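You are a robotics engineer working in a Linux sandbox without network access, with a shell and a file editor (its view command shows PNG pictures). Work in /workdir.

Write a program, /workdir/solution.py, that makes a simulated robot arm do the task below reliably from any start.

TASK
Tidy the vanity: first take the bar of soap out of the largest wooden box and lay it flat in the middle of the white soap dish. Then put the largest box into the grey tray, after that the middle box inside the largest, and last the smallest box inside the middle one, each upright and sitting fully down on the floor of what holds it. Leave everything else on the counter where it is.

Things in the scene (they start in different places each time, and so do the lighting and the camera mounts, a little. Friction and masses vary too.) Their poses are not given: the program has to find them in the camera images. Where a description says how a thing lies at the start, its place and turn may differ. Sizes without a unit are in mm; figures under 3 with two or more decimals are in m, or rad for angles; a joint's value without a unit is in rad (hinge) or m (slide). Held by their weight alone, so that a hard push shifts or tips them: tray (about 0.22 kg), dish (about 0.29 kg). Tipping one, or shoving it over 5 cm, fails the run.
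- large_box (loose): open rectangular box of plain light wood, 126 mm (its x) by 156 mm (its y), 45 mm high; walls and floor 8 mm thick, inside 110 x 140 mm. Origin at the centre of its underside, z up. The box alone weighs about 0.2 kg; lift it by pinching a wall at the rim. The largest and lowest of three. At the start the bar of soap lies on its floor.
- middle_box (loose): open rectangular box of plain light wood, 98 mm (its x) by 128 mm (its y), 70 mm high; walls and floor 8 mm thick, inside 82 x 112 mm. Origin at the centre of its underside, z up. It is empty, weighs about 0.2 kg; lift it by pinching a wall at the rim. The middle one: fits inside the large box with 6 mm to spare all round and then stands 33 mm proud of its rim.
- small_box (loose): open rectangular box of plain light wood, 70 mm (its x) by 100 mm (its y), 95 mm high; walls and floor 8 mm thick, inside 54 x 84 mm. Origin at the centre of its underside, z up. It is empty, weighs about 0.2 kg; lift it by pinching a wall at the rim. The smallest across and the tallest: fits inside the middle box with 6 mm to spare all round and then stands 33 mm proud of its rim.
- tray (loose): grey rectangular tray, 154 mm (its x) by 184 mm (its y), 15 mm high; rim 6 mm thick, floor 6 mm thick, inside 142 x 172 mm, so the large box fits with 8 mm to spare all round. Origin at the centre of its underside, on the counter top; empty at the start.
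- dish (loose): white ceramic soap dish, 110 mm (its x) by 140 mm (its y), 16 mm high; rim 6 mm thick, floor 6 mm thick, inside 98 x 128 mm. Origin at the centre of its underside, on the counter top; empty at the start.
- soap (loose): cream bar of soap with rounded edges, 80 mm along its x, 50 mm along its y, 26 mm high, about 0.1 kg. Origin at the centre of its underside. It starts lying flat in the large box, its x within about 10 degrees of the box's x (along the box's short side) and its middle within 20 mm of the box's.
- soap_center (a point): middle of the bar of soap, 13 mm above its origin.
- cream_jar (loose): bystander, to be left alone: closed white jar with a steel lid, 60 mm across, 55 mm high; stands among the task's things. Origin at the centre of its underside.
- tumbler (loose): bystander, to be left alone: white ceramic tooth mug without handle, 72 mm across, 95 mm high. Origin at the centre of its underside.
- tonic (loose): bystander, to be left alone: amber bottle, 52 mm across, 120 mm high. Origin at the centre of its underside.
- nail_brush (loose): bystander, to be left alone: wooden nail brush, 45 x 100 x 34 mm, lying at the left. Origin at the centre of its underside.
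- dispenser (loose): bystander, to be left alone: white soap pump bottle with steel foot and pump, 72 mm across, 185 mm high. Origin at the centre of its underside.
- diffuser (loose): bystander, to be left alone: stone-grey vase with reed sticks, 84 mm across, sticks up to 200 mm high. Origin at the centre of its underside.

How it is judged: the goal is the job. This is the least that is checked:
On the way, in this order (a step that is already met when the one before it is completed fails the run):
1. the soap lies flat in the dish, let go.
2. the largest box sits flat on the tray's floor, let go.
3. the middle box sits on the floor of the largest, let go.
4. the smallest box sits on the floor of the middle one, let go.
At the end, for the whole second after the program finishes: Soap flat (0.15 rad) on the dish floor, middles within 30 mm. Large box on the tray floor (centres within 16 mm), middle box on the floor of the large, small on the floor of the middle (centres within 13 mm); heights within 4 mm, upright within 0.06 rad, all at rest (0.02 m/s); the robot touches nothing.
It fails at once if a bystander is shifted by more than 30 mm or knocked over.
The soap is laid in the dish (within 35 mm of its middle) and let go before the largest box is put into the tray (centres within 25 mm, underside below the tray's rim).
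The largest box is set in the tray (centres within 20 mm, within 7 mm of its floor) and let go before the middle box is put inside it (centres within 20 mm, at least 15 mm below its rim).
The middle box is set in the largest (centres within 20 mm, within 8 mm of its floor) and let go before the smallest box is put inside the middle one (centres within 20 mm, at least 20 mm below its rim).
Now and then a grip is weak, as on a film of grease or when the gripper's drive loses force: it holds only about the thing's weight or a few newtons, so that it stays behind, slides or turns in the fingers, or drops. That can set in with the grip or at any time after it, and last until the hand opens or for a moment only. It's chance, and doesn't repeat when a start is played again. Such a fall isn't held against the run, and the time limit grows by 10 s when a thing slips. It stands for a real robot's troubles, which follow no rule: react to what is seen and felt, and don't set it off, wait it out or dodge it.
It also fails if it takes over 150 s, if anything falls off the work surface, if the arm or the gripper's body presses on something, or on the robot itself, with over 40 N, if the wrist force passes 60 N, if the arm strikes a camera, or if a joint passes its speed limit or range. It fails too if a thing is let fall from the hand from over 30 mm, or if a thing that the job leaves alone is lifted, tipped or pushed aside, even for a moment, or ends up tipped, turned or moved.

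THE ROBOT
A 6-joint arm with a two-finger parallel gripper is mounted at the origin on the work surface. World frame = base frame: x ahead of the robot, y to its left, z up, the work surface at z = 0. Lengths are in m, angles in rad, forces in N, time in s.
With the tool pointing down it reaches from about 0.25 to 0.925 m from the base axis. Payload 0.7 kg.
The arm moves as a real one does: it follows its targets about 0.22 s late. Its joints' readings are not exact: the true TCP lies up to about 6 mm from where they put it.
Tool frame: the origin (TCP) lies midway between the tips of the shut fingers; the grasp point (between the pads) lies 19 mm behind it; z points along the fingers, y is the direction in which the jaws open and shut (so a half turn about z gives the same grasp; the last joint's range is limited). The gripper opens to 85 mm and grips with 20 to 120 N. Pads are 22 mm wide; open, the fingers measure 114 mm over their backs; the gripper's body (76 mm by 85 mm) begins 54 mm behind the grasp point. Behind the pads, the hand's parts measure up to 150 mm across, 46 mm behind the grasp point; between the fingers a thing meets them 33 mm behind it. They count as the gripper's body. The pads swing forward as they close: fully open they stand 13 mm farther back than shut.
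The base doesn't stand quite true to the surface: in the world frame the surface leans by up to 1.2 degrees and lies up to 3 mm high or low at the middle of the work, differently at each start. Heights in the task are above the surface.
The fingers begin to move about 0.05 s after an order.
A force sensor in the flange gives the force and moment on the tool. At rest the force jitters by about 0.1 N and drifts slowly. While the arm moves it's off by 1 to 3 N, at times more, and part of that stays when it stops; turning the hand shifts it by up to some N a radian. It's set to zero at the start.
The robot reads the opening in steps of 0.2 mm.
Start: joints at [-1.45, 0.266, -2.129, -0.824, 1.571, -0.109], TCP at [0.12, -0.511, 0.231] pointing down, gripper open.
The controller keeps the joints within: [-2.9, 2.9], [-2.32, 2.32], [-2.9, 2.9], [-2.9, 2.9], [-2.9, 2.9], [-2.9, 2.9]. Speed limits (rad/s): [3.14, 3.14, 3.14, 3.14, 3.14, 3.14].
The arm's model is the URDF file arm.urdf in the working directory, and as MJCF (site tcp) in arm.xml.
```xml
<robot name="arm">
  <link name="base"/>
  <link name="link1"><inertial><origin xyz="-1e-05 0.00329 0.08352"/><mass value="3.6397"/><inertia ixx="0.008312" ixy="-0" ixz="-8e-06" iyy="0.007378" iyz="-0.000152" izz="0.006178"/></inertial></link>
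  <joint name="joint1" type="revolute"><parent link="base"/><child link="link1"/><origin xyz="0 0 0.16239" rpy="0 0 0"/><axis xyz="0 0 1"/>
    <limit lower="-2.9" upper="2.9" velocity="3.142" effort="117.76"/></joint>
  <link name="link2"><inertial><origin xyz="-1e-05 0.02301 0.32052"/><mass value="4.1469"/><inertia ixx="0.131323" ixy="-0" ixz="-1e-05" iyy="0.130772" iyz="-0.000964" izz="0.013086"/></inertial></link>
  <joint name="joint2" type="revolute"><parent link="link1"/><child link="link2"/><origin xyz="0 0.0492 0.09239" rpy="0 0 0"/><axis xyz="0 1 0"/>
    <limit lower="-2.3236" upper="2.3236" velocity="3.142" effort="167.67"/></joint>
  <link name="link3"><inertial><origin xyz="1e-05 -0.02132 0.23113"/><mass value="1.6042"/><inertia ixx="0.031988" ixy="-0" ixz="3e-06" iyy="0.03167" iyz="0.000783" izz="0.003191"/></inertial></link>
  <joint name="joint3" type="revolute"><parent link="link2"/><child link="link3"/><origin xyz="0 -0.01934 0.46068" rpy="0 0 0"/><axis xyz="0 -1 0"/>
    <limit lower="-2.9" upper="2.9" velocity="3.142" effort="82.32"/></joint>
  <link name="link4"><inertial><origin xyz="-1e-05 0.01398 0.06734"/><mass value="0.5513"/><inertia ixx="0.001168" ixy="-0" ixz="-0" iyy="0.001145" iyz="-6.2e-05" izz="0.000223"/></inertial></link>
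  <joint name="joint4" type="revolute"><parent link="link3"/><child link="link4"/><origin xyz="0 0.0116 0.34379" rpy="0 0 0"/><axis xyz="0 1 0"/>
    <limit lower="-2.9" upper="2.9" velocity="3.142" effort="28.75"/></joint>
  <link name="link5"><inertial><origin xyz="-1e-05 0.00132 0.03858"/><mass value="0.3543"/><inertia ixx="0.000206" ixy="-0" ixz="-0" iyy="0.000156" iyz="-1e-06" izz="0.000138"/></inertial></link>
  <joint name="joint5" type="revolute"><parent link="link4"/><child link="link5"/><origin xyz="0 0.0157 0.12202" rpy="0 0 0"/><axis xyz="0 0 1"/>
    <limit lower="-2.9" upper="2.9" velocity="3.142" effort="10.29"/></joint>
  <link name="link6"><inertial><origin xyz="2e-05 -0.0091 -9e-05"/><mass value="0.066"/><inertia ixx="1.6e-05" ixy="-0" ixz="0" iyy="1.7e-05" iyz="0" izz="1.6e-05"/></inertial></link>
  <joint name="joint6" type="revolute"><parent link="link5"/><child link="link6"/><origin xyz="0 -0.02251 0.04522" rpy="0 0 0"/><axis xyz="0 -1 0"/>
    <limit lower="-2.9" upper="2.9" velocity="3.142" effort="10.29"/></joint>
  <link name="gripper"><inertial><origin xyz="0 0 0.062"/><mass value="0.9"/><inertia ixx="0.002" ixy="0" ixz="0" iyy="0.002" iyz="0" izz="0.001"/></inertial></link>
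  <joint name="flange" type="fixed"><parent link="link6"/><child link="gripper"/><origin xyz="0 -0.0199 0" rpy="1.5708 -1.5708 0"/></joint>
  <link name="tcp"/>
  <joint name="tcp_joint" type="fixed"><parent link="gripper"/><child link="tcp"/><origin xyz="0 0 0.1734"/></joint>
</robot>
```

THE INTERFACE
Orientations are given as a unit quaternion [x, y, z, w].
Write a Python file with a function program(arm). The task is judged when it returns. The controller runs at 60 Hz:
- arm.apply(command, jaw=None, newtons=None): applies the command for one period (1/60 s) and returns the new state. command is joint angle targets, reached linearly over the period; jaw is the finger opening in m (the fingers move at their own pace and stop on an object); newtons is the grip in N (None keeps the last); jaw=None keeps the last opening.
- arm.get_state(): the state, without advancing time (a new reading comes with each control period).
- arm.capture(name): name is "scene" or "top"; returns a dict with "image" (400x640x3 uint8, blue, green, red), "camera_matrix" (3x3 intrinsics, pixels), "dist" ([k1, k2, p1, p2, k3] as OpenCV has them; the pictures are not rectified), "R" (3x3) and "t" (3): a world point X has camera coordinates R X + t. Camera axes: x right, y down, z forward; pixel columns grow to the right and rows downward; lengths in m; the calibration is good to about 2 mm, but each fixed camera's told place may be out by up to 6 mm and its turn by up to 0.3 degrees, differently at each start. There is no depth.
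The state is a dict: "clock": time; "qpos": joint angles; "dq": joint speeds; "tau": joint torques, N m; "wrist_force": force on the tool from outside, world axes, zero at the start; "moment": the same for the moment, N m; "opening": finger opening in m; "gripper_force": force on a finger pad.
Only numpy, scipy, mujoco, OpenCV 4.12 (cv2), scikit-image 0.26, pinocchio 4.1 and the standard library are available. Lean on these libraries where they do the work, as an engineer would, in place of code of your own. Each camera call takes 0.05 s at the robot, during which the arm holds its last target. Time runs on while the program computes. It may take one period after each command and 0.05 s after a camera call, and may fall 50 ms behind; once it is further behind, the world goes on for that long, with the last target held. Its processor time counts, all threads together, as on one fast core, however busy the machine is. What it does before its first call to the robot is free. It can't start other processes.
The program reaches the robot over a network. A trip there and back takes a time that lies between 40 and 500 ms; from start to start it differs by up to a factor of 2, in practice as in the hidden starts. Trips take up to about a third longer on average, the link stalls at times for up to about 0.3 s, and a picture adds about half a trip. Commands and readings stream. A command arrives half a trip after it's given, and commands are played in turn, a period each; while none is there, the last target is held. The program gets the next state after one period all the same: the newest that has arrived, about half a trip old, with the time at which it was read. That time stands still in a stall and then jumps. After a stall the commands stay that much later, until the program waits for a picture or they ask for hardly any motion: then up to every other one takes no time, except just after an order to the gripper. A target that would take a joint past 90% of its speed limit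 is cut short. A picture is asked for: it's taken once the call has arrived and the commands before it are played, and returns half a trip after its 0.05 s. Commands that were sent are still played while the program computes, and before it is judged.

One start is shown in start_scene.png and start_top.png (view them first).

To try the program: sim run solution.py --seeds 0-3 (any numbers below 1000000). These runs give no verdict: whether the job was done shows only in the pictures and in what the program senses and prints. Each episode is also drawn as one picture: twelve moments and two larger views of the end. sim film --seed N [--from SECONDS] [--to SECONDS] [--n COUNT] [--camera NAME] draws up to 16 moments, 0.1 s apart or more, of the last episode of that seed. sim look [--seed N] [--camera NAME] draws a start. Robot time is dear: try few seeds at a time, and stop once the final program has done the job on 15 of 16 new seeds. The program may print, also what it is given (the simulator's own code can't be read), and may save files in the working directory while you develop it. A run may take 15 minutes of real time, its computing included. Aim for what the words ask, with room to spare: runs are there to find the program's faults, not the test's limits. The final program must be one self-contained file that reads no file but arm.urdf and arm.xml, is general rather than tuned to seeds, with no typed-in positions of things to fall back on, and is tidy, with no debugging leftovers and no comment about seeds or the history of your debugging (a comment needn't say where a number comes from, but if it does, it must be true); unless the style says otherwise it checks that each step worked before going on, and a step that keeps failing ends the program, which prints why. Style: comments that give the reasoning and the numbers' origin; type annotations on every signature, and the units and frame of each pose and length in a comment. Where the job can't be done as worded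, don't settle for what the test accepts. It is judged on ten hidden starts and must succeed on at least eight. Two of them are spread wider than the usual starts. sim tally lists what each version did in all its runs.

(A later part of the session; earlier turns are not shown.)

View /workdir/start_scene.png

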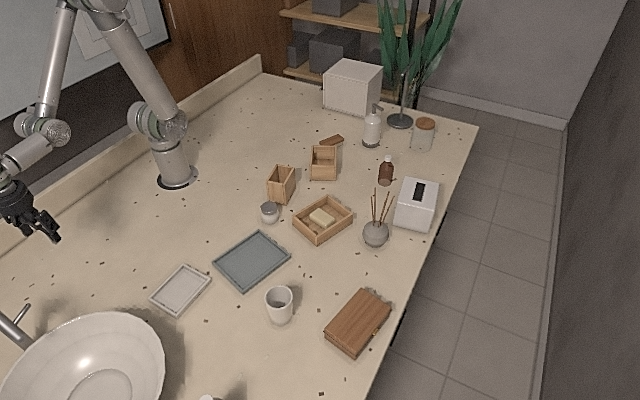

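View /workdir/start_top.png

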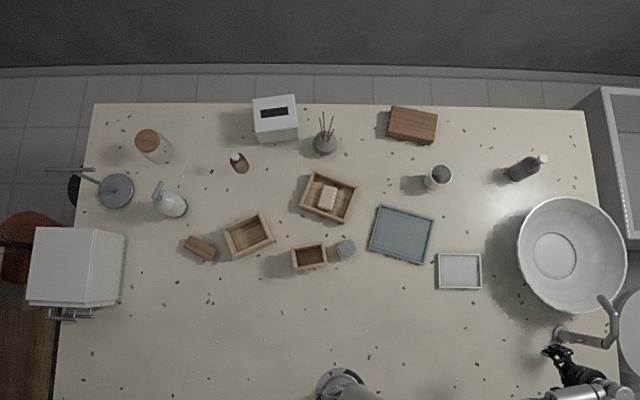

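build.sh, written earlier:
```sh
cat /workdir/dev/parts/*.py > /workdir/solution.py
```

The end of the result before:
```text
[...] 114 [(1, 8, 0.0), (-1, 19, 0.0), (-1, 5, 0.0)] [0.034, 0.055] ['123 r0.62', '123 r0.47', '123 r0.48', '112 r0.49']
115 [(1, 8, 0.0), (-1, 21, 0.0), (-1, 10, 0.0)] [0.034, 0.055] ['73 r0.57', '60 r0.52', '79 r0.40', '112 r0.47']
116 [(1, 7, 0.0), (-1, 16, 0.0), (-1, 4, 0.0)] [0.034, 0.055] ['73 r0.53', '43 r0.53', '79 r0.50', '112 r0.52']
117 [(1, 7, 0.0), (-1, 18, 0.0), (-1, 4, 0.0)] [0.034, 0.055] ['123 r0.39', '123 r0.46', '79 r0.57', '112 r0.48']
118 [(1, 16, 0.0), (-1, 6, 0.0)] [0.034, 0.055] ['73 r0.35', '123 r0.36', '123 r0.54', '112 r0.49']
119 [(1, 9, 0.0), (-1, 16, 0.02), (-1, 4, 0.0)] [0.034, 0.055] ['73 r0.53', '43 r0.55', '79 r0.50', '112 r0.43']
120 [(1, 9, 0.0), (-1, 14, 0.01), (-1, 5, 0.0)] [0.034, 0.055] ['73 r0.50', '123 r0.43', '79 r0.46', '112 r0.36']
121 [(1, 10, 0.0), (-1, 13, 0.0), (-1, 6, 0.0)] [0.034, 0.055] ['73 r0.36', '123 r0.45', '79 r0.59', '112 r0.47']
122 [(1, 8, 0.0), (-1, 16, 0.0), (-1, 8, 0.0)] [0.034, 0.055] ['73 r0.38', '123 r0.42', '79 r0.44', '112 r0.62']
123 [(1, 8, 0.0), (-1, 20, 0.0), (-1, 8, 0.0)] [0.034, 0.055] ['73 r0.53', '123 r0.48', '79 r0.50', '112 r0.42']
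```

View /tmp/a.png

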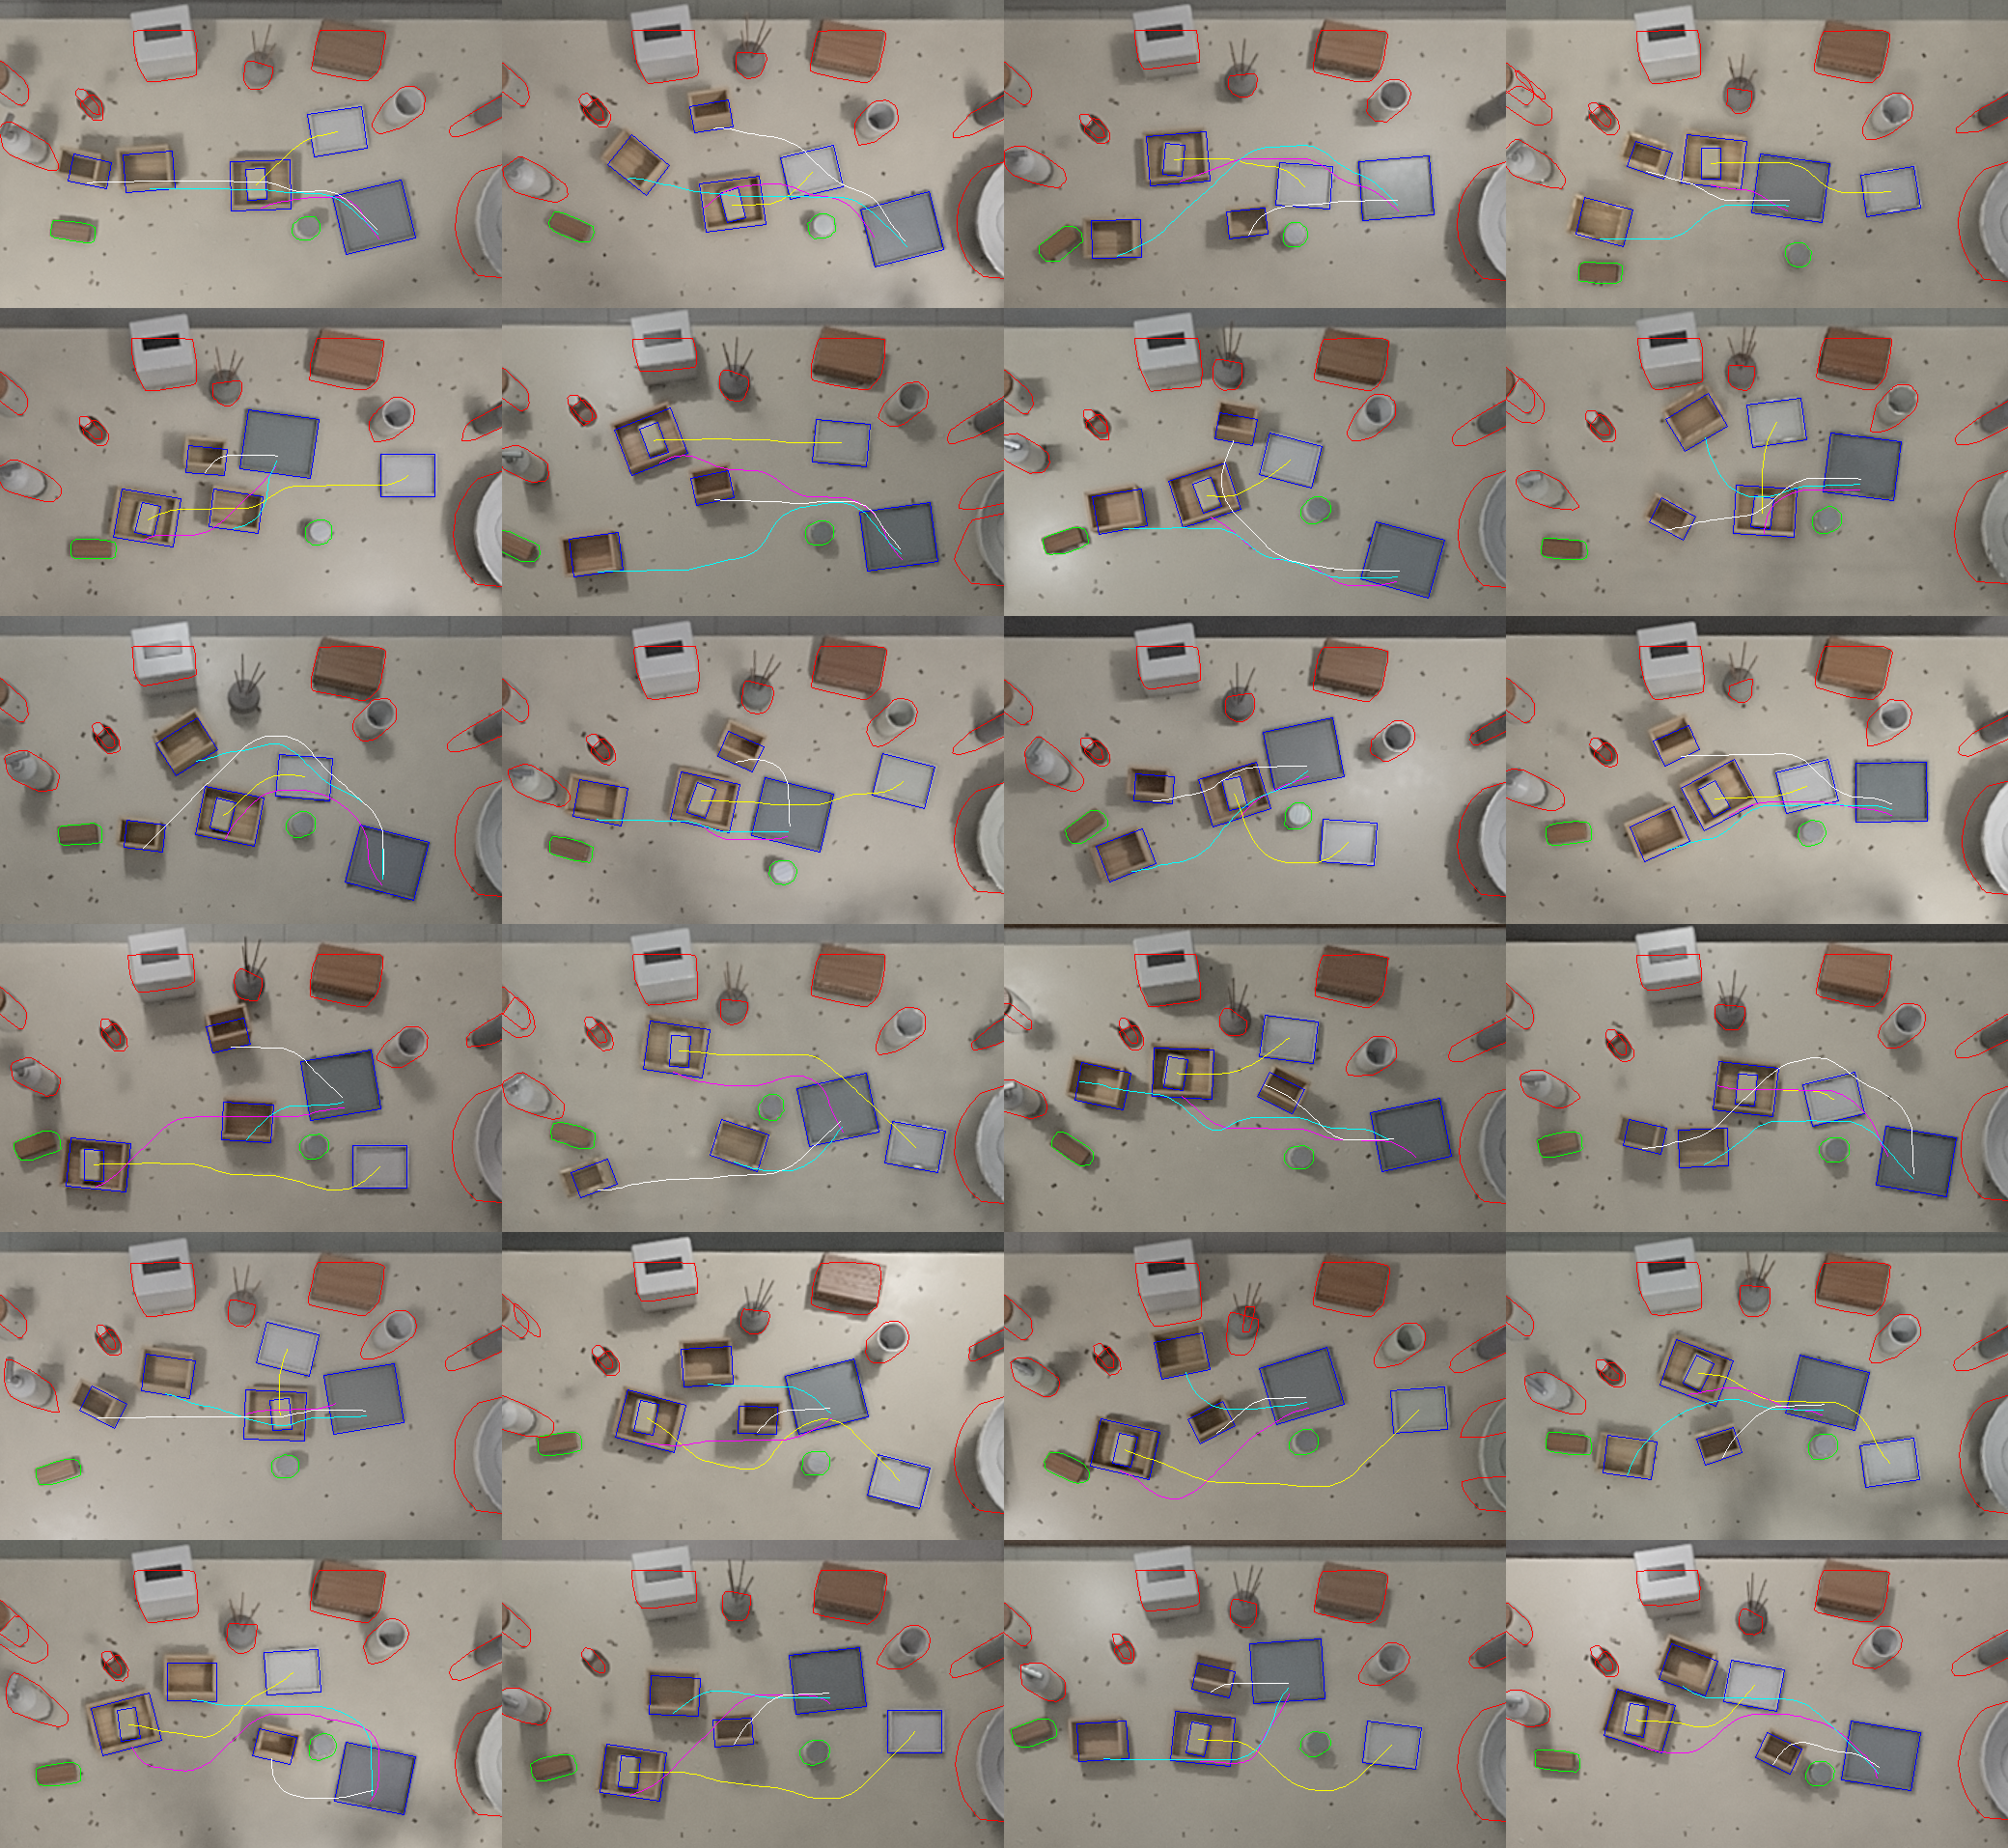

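```bash
cd /workdir; cat dev/build.sh; cat dev/wrap.txt; cat dev/t6.py; wc -l dev/parts/*; cat dev/parts/1_geom.py dev/parts/2_vision.py | head -c 29000
```

```text
cat /workdir/dev/parts/*.py > /workdir/solution.py
cat /workdir/solution.py /workdir/dev/wrap.txt > /workdir/dev/logged.py


_inner = program
def program(arm):
    import pickle, hashlib
    rec = dict(log=[], shots=[])
    class W:
        def get_state(s): return arm.get_state()
        def apply(s, q, jaw=None, newtons=None):
            st = arm.apply(q, jaw=jaw, newtons=newtons); rec['log'].append((np.array(q), jaw, newtons, st)); return st
        def capture(s, n):
            c = arm.capture(n); rec['shots'].append((len(rec['log']), n, c, {k.name: v.copy() for k, v in JOB[-1].layout.items()} if 'JOB' in globals() else None)); return c
    try: _inner(W())
    finally:
        name = hashlib.md5(np.round(rec['shots'][0][2]['t'], 4).tobytes()).hexdigest()[:5]
        print('log', name); pickle.dump(rec, open(f'dev/data/run_{name}.pkl', 'wb'))
from h import *
import glob
S.LOG=lambda *a:None
class A:
    def __init__(s,D): s.D=D
    def get_state(s): return s.D['s']
    def apply(s,*a,**k): return s.D['s']
    def capture(s,n): return s.D['c'][n]
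ims=[]
for i in [*range(12),*range(100,124)]:
    D=pickle.load(open(f'dev/data/s{i}.pkl','rb'));j=Job(A(D));o=[]
    try: j.survey()
    except GiveUp as e: print(i,'FAIL',e);continue
    V=j.look();sc=np.array([search(V,s,[p],np.zeros((1,3)),j.layout)[0].support for s,p in j.layout.items()])
    su=np.array([fit_pose(V,s,p,j.layout,ON_SURFACE).support for s,p in j.layout.items()])
    tn=np.array([np.median(V[0].channels[1][V[0].draw([transform(j.layout[s],corners(*s.hollow))])>0]) for s in(TRAY,DISH,MIDDLE)])
    v=V[0];cells=np.array([[0,.0025,0],[.0025,0,-.7],[0,0,0],[0,0,1]])
    im=cv2.warpPerspective(v.image.astype('uint8'),v.camera.matrix@np.linalg.inv(v.camera.pose)[:3]@cells,(560,400),flags=cv2.WARP_INVERSE_MAP+1)
    px=lambda P:((P[:,:2]-[0,-.7])/.0025)[:,::-1].astype('int32')
    for poly,h in j.obstacles: cv2.polylines(im,[px(poly)],True,(0,0,255) if h>.1 else (0,255,0))
    for s,p in j.layout.items(): cv2.polylines(im,[cv2.convexHull(px(transform(p,corners(*s.bounds))))],True,(255,0,0))
    for (t,h),c in zip(STEPS,[(0,255,255),(255,0,255),(255,255,0),(255,255,255)]):
        g=j.choose_grasp(t,h);held=np.linalg.inv(g.tool)
        load=np.r_[hand_underside(g.width),transform(held,lattice(t.bounds[0],t.bounds[1]*[1,1,0]))]
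        seat=j.layout[h]@g.seat;ab=raised(seat,h.height-h.wall+HEADROOM)@g.tool
        P,sh=j.terrain(t).route(j.layout[t]@g.tool,ab,load,True);z=(P[2:-2,2]-g.tool[2,3])*1e3
        o.append(f'{z.max():.0f} r{np.linalg.norm(P[:,:2],axis=1).min():.2f}');cv2.polylines(im,[px(P)],False,c);j.layout[t]=seat
    print(i,[(s,round(a),round(float(b),2)) for s,a,b in DBG if a<25] if DBG.pop(0) is not None and DBG.pop(0) is not None else 0,[h for _,h in j.obstacles if h<.1],o);DBG.clear();ims.append(im[399:80:-1,540:20:-1])
sheet(ims[12:],4,'/tmp/a.png')
  301 dev/parts/1_geom.py
  527 dev/parts/2_vision.py
  323 dev/parts/3_motion.py
  457 dev/parts/4_task.py
 1608 total
"""Tidy the vanity: soap into its dish, then three boxes nested in the tray.

The boxes fit each other with 6 mm to spare, while the cameras' told poses and the arm's
readings are each out by about that much. So nothing is done on told poses alone:

1. The things' known shapes are fitted to the edges in both pictures, together with
   corrections to the cameras and the counter's lean. That fixes the "world" frame.
2. Before each pick and each set-down the hand's black outline is found in both pictures,
   which gives the local offset between the world frame and the arm's readings.
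3. A held box is measured once more just above its holder and lined up there.
4. It is lowered in stages and set down by touch, and the next pictures check the result.

Conventions: lengths in m, angles in rad, forces in N, times in s. A Pose is a 4x4 matrix
from a body's frame to the world frame, unless its comment names another. The "arm" frame
is the base frame as the joint readings give it. Pixels (px) are those of rectified pictures.
"""
from __future__ import annotations

from collections import deque
from collections.abc import Callable, Iterable, Sequence
from dataclasses import dataclass, replace
from functools import cached_property
from itertools import product
from typing import Any

import cv2
import mujoco
import numpy as np
from scipy import ndimage
from scipy.optimize import least_squares
from scipy.spatial.transform import Rotation
from skimage.graph import route_through_array

Array = np.ndarray
Pose = np.ndarray

cv2.setNumThreads(1)  # All threads' processor time counts, so more threads gain nothing.


class GiveUp(Exception):
    """The job cannot go on; the text says why."""


class Setback(Exception):
    """This try went wrong in a way that another may put right; the text says how."""


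class Bump(Setback):
    """The hand or its load has met something where the way should be free."""


# ------------------------------------------------------------------------------ geometry

def make_pose(position: Sequence[float] | Array = (0, 0, 0),
              turn: Sequence[float] | Array = (0, 0, 0)) -> Pose:
    """Pose from a position (m) and a rotation vector (rad), both in the parent frame."""
    pose = np.eye(4)
    pose[:3, :3] = cv2.Rodrigues(np.array(turn, float))[0]
    pose[:3, 3] = position
    return pose


def transform(pose: Pose, points: Array) -> Array:
    """Points (m) given in the pose's own frame, expressed in its parent frame."""
    return points @ pose[:3, :3].T + pose[:3, 3]


def shifted(pose: Pose, shift: Sequence[float] | Array) -> Pose:
    """The pose moved by `shift` (m, parent frame)."""
    return make_pose(shift) @ pose


def raised(pose: Pose, height: float) -> Pose:
    """The pose moved up by `height` (m, parent frame's z)."""
    return shifted(pose, (0, 0, height))


def between(base: Pose, other: Pose) -> Pose:
    """`other` expressed in the frame of `base`."""
    return np.linalg.inv(base) @ other


def turn_of(pose: Pose) -> Array:
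    """The pose's rotation vector (rad, parent frame)."""
    return Rotation.from_matrix(pose[:3, :3]).as_rotvec()


def tilt_of(pose: Pose) -> float:
    """Angle (rad) between the pose's z axis and its parent's."""
    return float(np.arccos(np.clip(pose[2, 2], -1, 1)))


def yaw_of(pose: Pose) -> float:
    """Heading (rad) of the pose's x axis in its parent frame."""
    return float(np.arctan2(pose[1, 0], pose[0, 0]))


def levelled(pose: Pose, height: float) -> Pose:
    """A pose (world) stood upright at a height (m), with its x, y and heading kept."""
    return make_pose((*pose[:2, 3], height), (0, 0, yaw_of(pose)))


def corners(low: Sequence[float] | Array, high: Sequence[float] | Array) -> Array:
    """The eight corners of an axis-aligned cuboid (m, in the frame of `low` and `high`)."""
    return np.array(list(product(*zip(low, high))), float)


def lattice(low: Sequence[float] | Array, high: Sequence[float] | Array,
            spacing: float = 0.015) -> Array:
    """Points at most `spacing` (m) apart that fill a cuboid (m, in the frame of its corners)."""
    axes = [np.linspace(a, b, int(np.ceil((b - a) / spacing)) + 1) for a, b in zip(low, high)]
    return np.stack(np.meshgrid(*axes), -1).reshape(-1, 3)


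@dataclass(frozen=True)
class Shape:
    """An open box, or with `wall` = 0 a rounded bar. Own frame: centre of underside, z up."""

    name: str
    size: tuple[float, float, float]  # m, outside, along own x, y, z
    wall: float                       # m, thickness of walls and floor
    tint: int                         # +1 if warmer in colour than the counter, -1 if cooler

    @property
    def height(self) -> float:
        return self.size[2]

    @cached_property
    def bounds(self) -> Array:
        """Low and high corner (m, own frame)."""
        x, y, z = self.size
        return np.array([[-x / 2, -y / 2, 0], [x / 2, y / 2, z]])

    @cached_property
    def hollow(self) -> Array:
        """Low and high corner of the inside (m, own frame)."""
        return self.bounds + self.wall * np.array([[1, 1, 1], [-1, -1, 0]])

    @cached_property
    def solids(self) -> Array:
        """Low and high corners (m, own frame) of the cuboids that block a line of sight."""
        if not self.wall:
            # A sharp bar 1.5 mm smaller all round has about the rounded bar's outline.
            return (self.bounds + [[0.0015], [-0.0015]])[None]
        solids = np.repeat(self.bounds[None], 5, axis=0)
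        for solid, (end, axis) in zip(solids, [(0, 0), (1, 0), (0, 1), (1, 1), (0, 2)]):
            solid[1 - end, axis] = self.hollow[end, axis]
        return solids

    @cached_property
    def edges(self) -> tuple[Array, Array, Array, Array]:
        """The outer edges and the rim's inner ones, cut into pieces of about 12 mm (4 px).
        In the own frame: middles (m), half-length vectors (m), the signs of the two faces
        that meet there, and the direction from the edge into the material."""
        pieces = []
        outer = self.bounds if self.wall else self.solids[0]
        for (low, high), side in ((outer, -1), (self.hollow, 1))[:2 if self.wall else 1]:
            for axis, a, b in product(range(3), (-1, 1), (-1, 1)):
                sign = np.insert([a, b], axis, 0)
                if side == 1 and sign[2] < 1:
                    continue  # Edges down inside the box are too faint to be of use.
                length = high[axis] - low[axis] - 0.008  # Corners blur into other edges.
                count = round(length / 0.012)
                for i in range(count):
                    half = np.eye(3)[axis] * length / count / 2
                    middle = (low + high + sign * (high - low)) / 2 + (2 * i + 1 - count) * half
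                    pieces.append((middle, half, sign * [-side, -side, 1], sign * [side, side, -1]))
        middles, halves, faces, inward = np.array(pieces).transpose(1, 0, 2)
        return middles, halves, faces, inward

    @cached_property
    def sole(self) -> Array:
        """Points (m, own frame) on the underside, close enough together not to miss a rim,
        and 4 mm in from its edges, which is about how well a fallen thing's place is known."""
        corner = np.array([self.size[0] / 2 - 0.004, self.size[1] / 2 - 0.004, 0])
        return lattice(-corner, corner, 0.004)

    def hides(self, points: Array, eye: Array) -> Array:
        """Which of the points this shape hides from the eye (both m, own frame)."""
        rays = (eye - points + 1e-9)[:, None]
        skin = 0.0003  # m; keeps a point on an edge from being hidden by its own faces
        a = (self.solids[:, 0] + skin - points[:, None]) / rays
        b = (self.solids[:, 1] - skin - points[:, None]) / rays
        enter, leave = np.minimum(a, b).max(2), np.maximum(a, b).min(2)
        return (leave > np.maximum(enter, 0)).any(1)


# Sizes from the task description.
SOAP = Shape("soap", (0.080, 0.050, 0.026), 0.0, 1)
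DISH = Shape("dish", (0.110, 0.140, 0.016), 0.006, -1)
TRAY = Shape("tray", (0.154, 0.184, 0.015), 0.006, -1)
LARGE = Shape("large box", (0.126, 0.156, 0.045), 0.008, 1)
MIDDLE = Shape("middle box", (0.098, 0.128, 0.070), 0.008, 1)
SMALL = Shape("small box", (0.070, 0.100, 0.095), 0.008, 1)
STEPS = ((SOAP, DISH), (LARGE, TRAY), (MIDDLE, LARGE), (SMALL, MIDDLE))

Layout = dict[Shape, Pose]  # Where each thing is (world frame).


def surface_under(layout: Layout, points: Array, thing: Shape) -> Array:
    """Height (m) of the counter, floor or rim under each point (m, world), `thing` aside."""
    heights = np.zeros(len(points))
    for shape, pose in layout.items():
        if shape is not thing:
            local = np.abs(transform(np.linalg.inv(pose), points)[:, :2])
            inside = (local < shape.hollow[1, :2]).all(1) & (shape.wall > 0)
            tops = pose[2, 3] + np.where(inside, shape.wall, shape.height)
            heights = np.maximum(heights, tops * (local < shape.bounds[1, :2]).all(1))
    return heights


def containers_round(layout: Layout, pose: Pose) -> list[Shape]:
    """The containers over whose floor a pose (world) is."""
    return [shape for shape, place in layout.items() if shape.wall
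            and (np.abs(between(place, pose)[:2, 3]) < shape.hollow[1, :2]).all()]


# ------------------------------------------------------------------------ arm and hand model

class Kinematics:
    """Forward and inverse kinematics of arm.xml. Poses are the TCP's, in the arm frame."""

    def __init__(self) -> None:
        self.model = mujoco.MjModel.from_xml_path("arm.xml")
        self.data = mujoco.MjData(self.model)

    def forward(self, joints: Array) -> Pose:
        self.data.qpos[:] = joints
        mujoco.mj_kinematics(self.model, self.data)
        pose = np.eye(4)
        pose[:3, :3] = self.data.site_xmat[0].reshape(3, 3)
        pose[:3, 3] = self.data.site_xpos[0]
        return pose

    def inverse(self, goal: Pose, joints: Array, steps: int = 2) -> Array:
        """Joints (rad) for a goal, by Newton steps from `joints`; two do for one period's move."""
        jacobian = np.zeros((6, 6))
        for _ in range(steps):
            pose = self.forward(joints)
            mujoco.mj_comPos(self.model, self.data)
            mujoco.mj_jacSite(self.model, self.data, jacobian[:3], jacobian[3:], 0)
            turn = Rotation.from_matrix(goal[:3, :3] @ pose[:3, :3].T).as_rotvec()
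            change = np.linalg.solve(jacobian, np.r_[goal[:3, 3] - pose[:3, 3], turn])
            joints = joints + change / max(1, np.abs(change).max() / 0.3)  # Stay on this branch.
        return joints

    def links(self, joints: Array) -> list[tuple[Array, Array, float]]:
        """Capsules round the grey links: both ends (m, arm frame) and the radius (m).
        The radii are judged from the pictures and err on the large side."""
        self.forward(joints)
        at, axes = self.data.xpos.copy(), self.data.xmat.reshape(-1, 3, 3).copy()
        side = axes[2, :, 1]  # along the shoulder, elbow and first wrist joint
        tool = axes[7, :, 2]
        return [(at[0], at[2], 0.075),
                (at[2] - 0.10 * side, at[2] + 0.07 * side, 0.065),
                (at[2] + 0.03 * side, at[3] + 0.05 * side, 0.055),
                (at[3] - 0.06 * side, at[3] + 0.07 * side, 0.055),
                (at[3] - 0.03 * side, at[4] - 0.04 * side, 0.045),
                (at[4] - 0.06 * side, at[4] + 0.02 * side, 0.042),
                (at[4] + 0.016 * side, at[5], 0.028),
                (at[7] - 0.055 * tool, at[7] - 0.02 * tool, 0.027)]


def finger_swing(opening: float) -> float:
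    """Angle (rad) by which the finger links have swung in from fully open; opening in m."""
    return float(np.arcsin(0.037 / 0.0575) - np.arcsin((opening / 2 - 0.0055) / 0.0575))


def tip_setback(opening: float) -> float:
    """How far (m) the fingertips stand behind the TCP: 0 shut, 13 mm open, as described."""
    return float(0.0572 - np.sqrt(0.0575 ** 2 - (opening / 2 - 0.0055) ** 2))
< truncated lines 324-358 >
... world x and y): the arm's reach
# ahead of it, without the strip where it stands.
AREA = np.array([[0.22, -0.66], [0.92, 0.66]])
BRIGHTNESS, TINT = 0, 1  # The two channels in which edges are looked for.
# How far a guessed pose may be out, in its own x, y, z (m) and turns about them (rad):
ON_SURFACE = (0.01, 0.01, 0.0003, 0.002, 0.002, 0.1)  # lying flat at a known height
IN_HAND = (0.002, 0.002, 0.002, 0.01, 0.01, 0.015)    # held as it was taken
FREE = (0.01, 0.01, 0.01, 0.1, 0.1, 0.1)              # at any height and tilt nearby


@dataclass
class Camera:
    """A pinhole camera; `pose` is from its own frame to the world frame."""

    matrix: Array
    pose: Pose

    @property
    def eye(self) -> Array:
        """The camera's place (m, world)."""
        return self.pose[:3, 3]

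    def project(self, points: Array) -> Array:
        """Pixels of points (m, world)."""
        rays = (points - self.eye) @ self.pose[:3, :3] @ self.matrix.T
        return rays[..., :2] / rays[..., 2:]

    def point_at(self, pixel: Array, height: float) -> Array:
        """The point (m, world) seen at a pixel, given its world z (m)."""
        ray = np.insert(pixel, 2, 1, axis=-1) @ np.linalg.inv(self.matrix).T @ self.pose[:3, :3].T
        return self.eye + ray * (height - self.eye[2]) / ray[..., 2:]

    def pixel_size(self, point: Array) -> float:
        """Width (m) that one pixel covers at a point (m, world)."""
        return float((point - self.eye) @ self.pose[:3, 2] / self.matrix[0, 0])


class View:
    """One rectified picture with its camera, and the parts of it that the robot covers."""

    def __init__(self, shot: dict[str, Any], camera: Camera) -> None:
        self.camera = camera
        self.size = shot["image"].shape[:2]
        maps = cv2.initUndistortRectifyMap(camera.matrix, np.asarray(shot["dist"], float), None,
                                           camera.matrix, self.size[::-1], cv2.CV_32FC1)
        self.image = cv2.remap(shot["image"].astype(np.float32), *maps, cv2.INTER_CUBIC,
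                               borderMode=cv2.BORDER_REPLICATE).clip(0, 255) + 5
        self.grey = cv2.cvtColor(self.image, cv2.COLOR_BGR2GRAY)
        self.arm = np.zeros(self.size, np.uint8)
        self.robot = np.zeros(self.size, np.uint8)

    def draw(self, hulls: Iterable[Array], fine: int = 1) -> Array:
        """Mask of convex point sets (m, world), drawn `fine` times finer than the picture."""
        mask = np.zeros((self.size[0] * fine, self.size[1] * fine), np.uint8)
        for hull in hulls:
            pixels = (self.camera.project(hull) + 0.5) * fine - 0.5
            outline = cv2.convexHull(np.round(pixels * 16).astype(np.int32))
            cv2.fillConvexPoly(mask, outline, 255, shift=4)
        return mask

    def cover(self, links: Iterable[tuple[Array, Array, float]], hand: Iterable[Array]) -> None:
        """Mark where the robot is, from its capsules and hand parts (m, world)."""
        self.arm[:] = 0
        for start, end, radius in links:
            ends = np.array([start, end])
            pixels = self.camera.project(ends).round().astype(int).tolist()
            width = 2 * radius / min(self.camera.pixel_size(point) for point in ends)
            cv2.line(self.arm, *pixels, 255, int(width) + 2)
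        self.robot = self.arm | cv2.dilate(self.draw(hand), np.ones((5, 5), np.uint8))

    @cached_property
    def channels(self) -> Array:
        """Brightness and tint, both as shares of the counter's brightness. The tint is the
        red beyond what bare counter has for as much blue, so shadows hardly change it: it
        is 0 on the counter, above on wood and soap, and below on white and grey things."""
        grid = np.mgrid[AREA[0, 0]:0.8:0.015, AREA[0, 1]:AREA[1, 1]:0.015, 0:1].reshape(3, -1).T
        pixels = self.camera.project(grid).round().astype(int)
        u, v = pixels[self.shows(pixels)].T
        blue, _, red = cv2.split(self.image)
        ratio = cv2.GaussianBlur(red, (0, 0), 1)[v, u] / cv2.GaussianBlur(blue, (0, 0), 1)[v, u]
        # The lamps differ in colour, so the counter's red-to-blue is fitted as a smooth surface.
        rows, columns = self.size
        terms = np.polynomial.polynomial.polyvander2d(v / rows, u / columns, (2, 2))
        errors = ratio - np.median(ratio)
        for limit in (0.10, 0.06, 0.05):
            bare = np.abs(errors) < limit
            weights = np.linalg.lstsq(terms[bare], ratio[bare], rcond=None)[0]
            errors = ratio - terms @ weights
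        counter = np.polynomial.polynomial.polygrid2d(
            np.arange(rows) / rows, np.arange(columns) / columns, weights.reshape(3, 3))
        tint = cv2.GaussianBlur(red - counter.astype(np.float32) * blue, (0, 0), 0.7)
        return np.stack([self.grey, tint]) / np.median(self.grey[v, u])

    @cached_property
    def slopes(self) -> Array:
        """Each channel's gradient, levelled off towards length 1 so that faint and strong
        edges count nearly alike. The knees (per px) are a few times the pictures' noise."""
        slopes = np.array([[cv2.Sobel(channel, cv2.CV_32F, *order, scale=1 / 8)
                            for order in ((1, 0), (0, 1))] for channel in self.channels])
        knees = np.array([0.06, 0.02], np.float32)[:, None, None, None]
        return slopes / np.sqrt((slopes ** 2).sum(1, keepdims=True) + knees ** 2)

    def flecks(self) -> Array:
        """Pixels of the small dark chips in the counter's surface."""
        smooth = cv2.GaussianBlur(self.channels[BRIGHTNESS], (0, 0), 0.7)
        depth = cv2.morphologyEx(smooth, cv2.MORPH_BLACKHAT, np.ones((7, 7)))
        count, labels, stats, _ = cv2.connectedComponentsWithStats((depth > 0.12).astype(np.uint8))
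        small = [i for i in range(1, count) if stats[i, 4] >= 3 and stats[i, 2:4].max() <= 8]
        pixels = np.array(ndimage.center_of_mass(depth, labels, small)).reshape(-1, 2)[:, ::-1]
        return pixels[self.shows(pixels)]

    def shows(self, pixels: Array) -> Array:
        """Which pixels are inside the picture and not covered by the robot."""
        inside = ((pixels > 4) & (pixels < np.array(self.size[::-1]) - 5)).all(1)
        u, v = np.where(inside[:, None], pixels, 0).round().astype(int).T
        return inside & (self.robot[v, u] == 0)


@dataclass
class Outline:
    """Pieces of a shape's edges as one camera sees them."""

    camera: Camera
    points: Array    # m, the shape's own frame
    pixels: Array    # px
    halves: Array    # px, from a piece's middle to its end
    channels: Array  # in which channel each piece shows
    normals: Array   # unit vectors in the picture along which that channel rises

    def only(self, keep: Array) -> Outline:
        return Outline(self.camera, self.points[keep], self.pixels[keep], self.halves[keep],
                       self.channels[keep], self.normals[keep])

    def misfit(self, pose: Pose) -> Array:
        """Distances (px) from these edges to where a pose would put them. The cameras blur
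        colour about twice as much as brightness, so distances in tint count half."""
        gaps = self.camera.project(transform(pose, self.points)) - self.pixels
        return (gaps * self.normals).sum(1) / np.where(self.channels == TINT, 2, 1)


def expected_outline(view: View, shape: Shape, pose: Pose, others: Layout) -> Outline:
    """The edges of a shape that should show in a view.

    A rim is under 3 px wide, so a fit could slip from one of its edges to the other. Each
    piece therefore has a sense: a silhouette is a step in tint towards the shape's own,
    and any other edge of the rim is a step up in brightness, as the rim faces the lamps."""
    camera = view.camera
    points, halves, faces, inward = shape.edges
    eye = transform(np.linalg.inv(pose), camera.eye)
    world = transform(pose, points)
    pixels = camera.project(world)
    halves = camera.project(transform(pose, points + halves)) - pixels
    lengths = np.linalg.norm(halves, axis=1) + 1e-9
    # An edge seen nearly end-on has no direction in the picture.
    keep = (lengths > 0.8) & view.shows(pixels) & ~shape.hides(points, eye)
    behind = np.zeros(len(points))
    for other, place in others.items():
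        if other is not shape and np.linalg.norm(place[:2, 3] - pose[:2, 3]) < 0.3:
            back = np.linalg.inv(place)
            there, eye_there = transform(back, world), transform(back, camera.eye)
            keep &= ~other.hides(there, eye_there)
            backed = other.hides(there, 2 * there - eye_there)
            behind[backed & (behind <= 0)] = other.tint  # Wood is always in front of the tray.
    outer = (inward * points)[:, :2].sum(1) < 0
    crease = (faces * (eye - points) > 0).sum(1) == 2  # Both faces are in view.
    silhouette = outer & ~crease & (behind != shape.tint)
    on_rim = faces[:, 2] > 0
    keep &= silhouette | on_rim
    if shape in (TRAY, DISH):  # Their floors are as bright as their rims.
        keep &= silhouette | crease
    if shape is DISH:  # Its shaded sides have no tint.
        keep &= on_rim
    # The tray is too dark for a tint to show, but stands out by its darkness.
    tinted = silhouette & (shape is not TRAY)
    inward = np.where(silhouette[:, None], inward * shape.tint, inward * [1, 1, 0])
    normals = halves[:, ::-1] * [1, -1] / lengths[:, None]
    sense = ((camera.project(transform(pose, points + 1e-3 * inward)) - pixels) * normals).sum(1)
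    return Outline(camera, points, pixels, halves, np.where(tinted, TINT, BRIGHTNESS),
                   normals * np.sign(sense)[:, None]).only(keep)


def match_map(view: View, outline: Outline, reach: int) -> Array:
    """Mean edge evidence (-1 to 1) for each shift of an outline by up to `reach` px."""
    total = np.zeros((2 * reach + 1, 2 * reach + 1), np.float32)
    for channel, (u, v), normal in zip(outline.channels.tolist(),
                                       outline.pixels.round().astype(int).tolist(),
                                       outline.normals.tolist()):
        dx, dy = view.slopes[channel, :, max(v - reach, 0):v + reach + 1,
                             max(u - reach, 0):u + reach + 1]
        if dx.shape == total.shape:
            total += cv2.addWeighted(dx, normal[0], dy, normal[1], 0)
    return total / max(len(outline.pixels), 12)  # A few pieces alone prove little.


def best_shift(scores: Array) -> tuple[float, Array]:
    """The highest score of a map, and its shift (px) from the map's middle."""
    _, score, _, place = cv2.minMaxLoc(scores)
    return score, np.array(place) - (np.array(scores.shape[::-1]) - 1) / 2


def found_outline(view: View, outline: Outline, reach: float) -> Outline:
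    """Each piece moved onto the nearest edge within `reach` px; those with none are left out."""
    if not len(outline.pixels):
        return outline
    step = 0.25  # px
    offsets = np.arange(-reach - 3 * step, reach + 3.5 * step, step)
    spots = (outline.pixels[:, None, None]
             + np.linspace(-0.8, 0.8, 5)[:, None, None] * outline.halves[:, None, None]
             + offsets[:, None] * outline.normals[:, None, None]).astype(np.float32)
    # The channels are read as one tall picture, each piece from its own.
    spots[..., 1] += view.size[0] * outline.channels[:, None, None]
    profiles = cv2.remap(view.channels.reshape(-1, view.size[1]),
                         spots.reshape(-1, len(offsets), 2), None, cv2.INTER_LANCZOS4)
    profiles = profiles.reshape(len(spots), 5, -1).mean(1)
    slopes = profiles[:, 4:] - profiles[:, :-4]
    before, slope, after = slopes[:, :-2], slopes[:, 1:-1], slopes[:, 2:]
    offsets = offsets[3:-3]
    noise = np.where(outline.channels == TINT, 0.010, 0.035)[:, None]  # per px
    peaks = (slope >= before) & (slope > after) & (slope > noise)
    best = (peaks * slope * np.exp(-(offsets / reach) ** 2)).argmax(1)
    pick = np.arange(len(best)), best
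    fraction = (after - before)[pick] / (2 * (2 * slope - before - after)[pick] + 1e-9)
    pixels = outline.pixels + (offsets[best] + step * fraction)[:, None] * outline.normals
    return replace(outline, pixels=pixels).only(peaks[pick])


def softened(misfits: Array) -> Array:
    """Misfits (px) as residuals in standard deviations under a Cauchy loss. Good edges
    scatter by about 0.3 px; neighbouring pieces err alike, so each counts a quarter."""
    return 0.5 * np.sign(misfits) * np.sqrt(2 * np.log1p((misfits / 0.3) ** 2 / 2))


@dataclass
class Fit:
    """A measured pose (world), and the share of the expected edges that were found there."""

    pose: Pose
    support: float


def fit_pose(views: Sequence[View], shape: Shape, guess: Pose, others: Layout,
             spread: Sequence[float]) -> Fit:
    """Refine a guess that is good to a pixel or two. `spread` says how far it may be out:
    x, y, z (m) and turns about them (rad), in the shape's own frame."""
    def pose_at(x: Array) -> Pose:
        return guess @ make_pose(*np.split(x * spread, 2))

    def residuals(x: Array) -> Array:
        pose = pose_at(x)
        return np.concatenate([x] + [softened(edges.misfit(pose)) for edges in found])

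    x = np.zeros(6)
    for reach in (2.0, 1.5, 1.0):
        expected = [expected_outline(view, shape, pose_at(x), others) for view in views]
        found = [found_outline(view, edges, reach) for view, edges in zip(views, expected)]
        x = least_squares(residuals, x, method="lm", xtol=1e-3, ftol=1e-3).x
    agreeing = sum((np.abs(edges.misfit(pose_at(x))) < 0.6).sum() for edges in found)
    return Fit(pose_at(x), agreeing / max(sum(len(edges.points) for edges in expected), 12))


def search(views: Sequence[View], shape: Shape, guesses: Iterable[Pose], shifts: Array,
           others: Layout) -> list[Fit]:
    """Each guess at the one of the `shifts` (m, world) that suits the pictures best,
    best first. The support is the mean edge evidence over all views."""
    fits = []
    for guess in guesses:
        middle = transform(guess, np.array([0, 0, shape.height / 2]))
        scores, pieces = np.zeros(len(shifts)), 0
        for view in views:
            outline = expected_outline(view, shape, guess, others)
            moves = view.camera.project(middle + shifts) - view.camera.project(middle)
            reach = int(np.abs(moves).max()) + 1
            scores += len(outline.pixels) * ndimage.map_coordinates(
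                match_map(view, outline, reach), moves.T[::-1] + reach, order=1)
            pieces += len(outline.pixels)
        fits.append(Fit(shifted(guess, shifts[scores.argmax()]), scores.max() / max(pieces, 1)))
    return sorted(fits, key=lambda fit: -fit.support)


def shift_grid(across: float, up: float, step: float) -> Array:
    """Shifts (m, world) of up to `across` in x and y and `up` in z, either way."""
    axes = [step * np.arange(-round(r / step), round(r / step) + 1) for r in (across, across, up)]
    return np.stack(np.meshgrid(*axes), -1).reshape(-1, 3)


def tur
```

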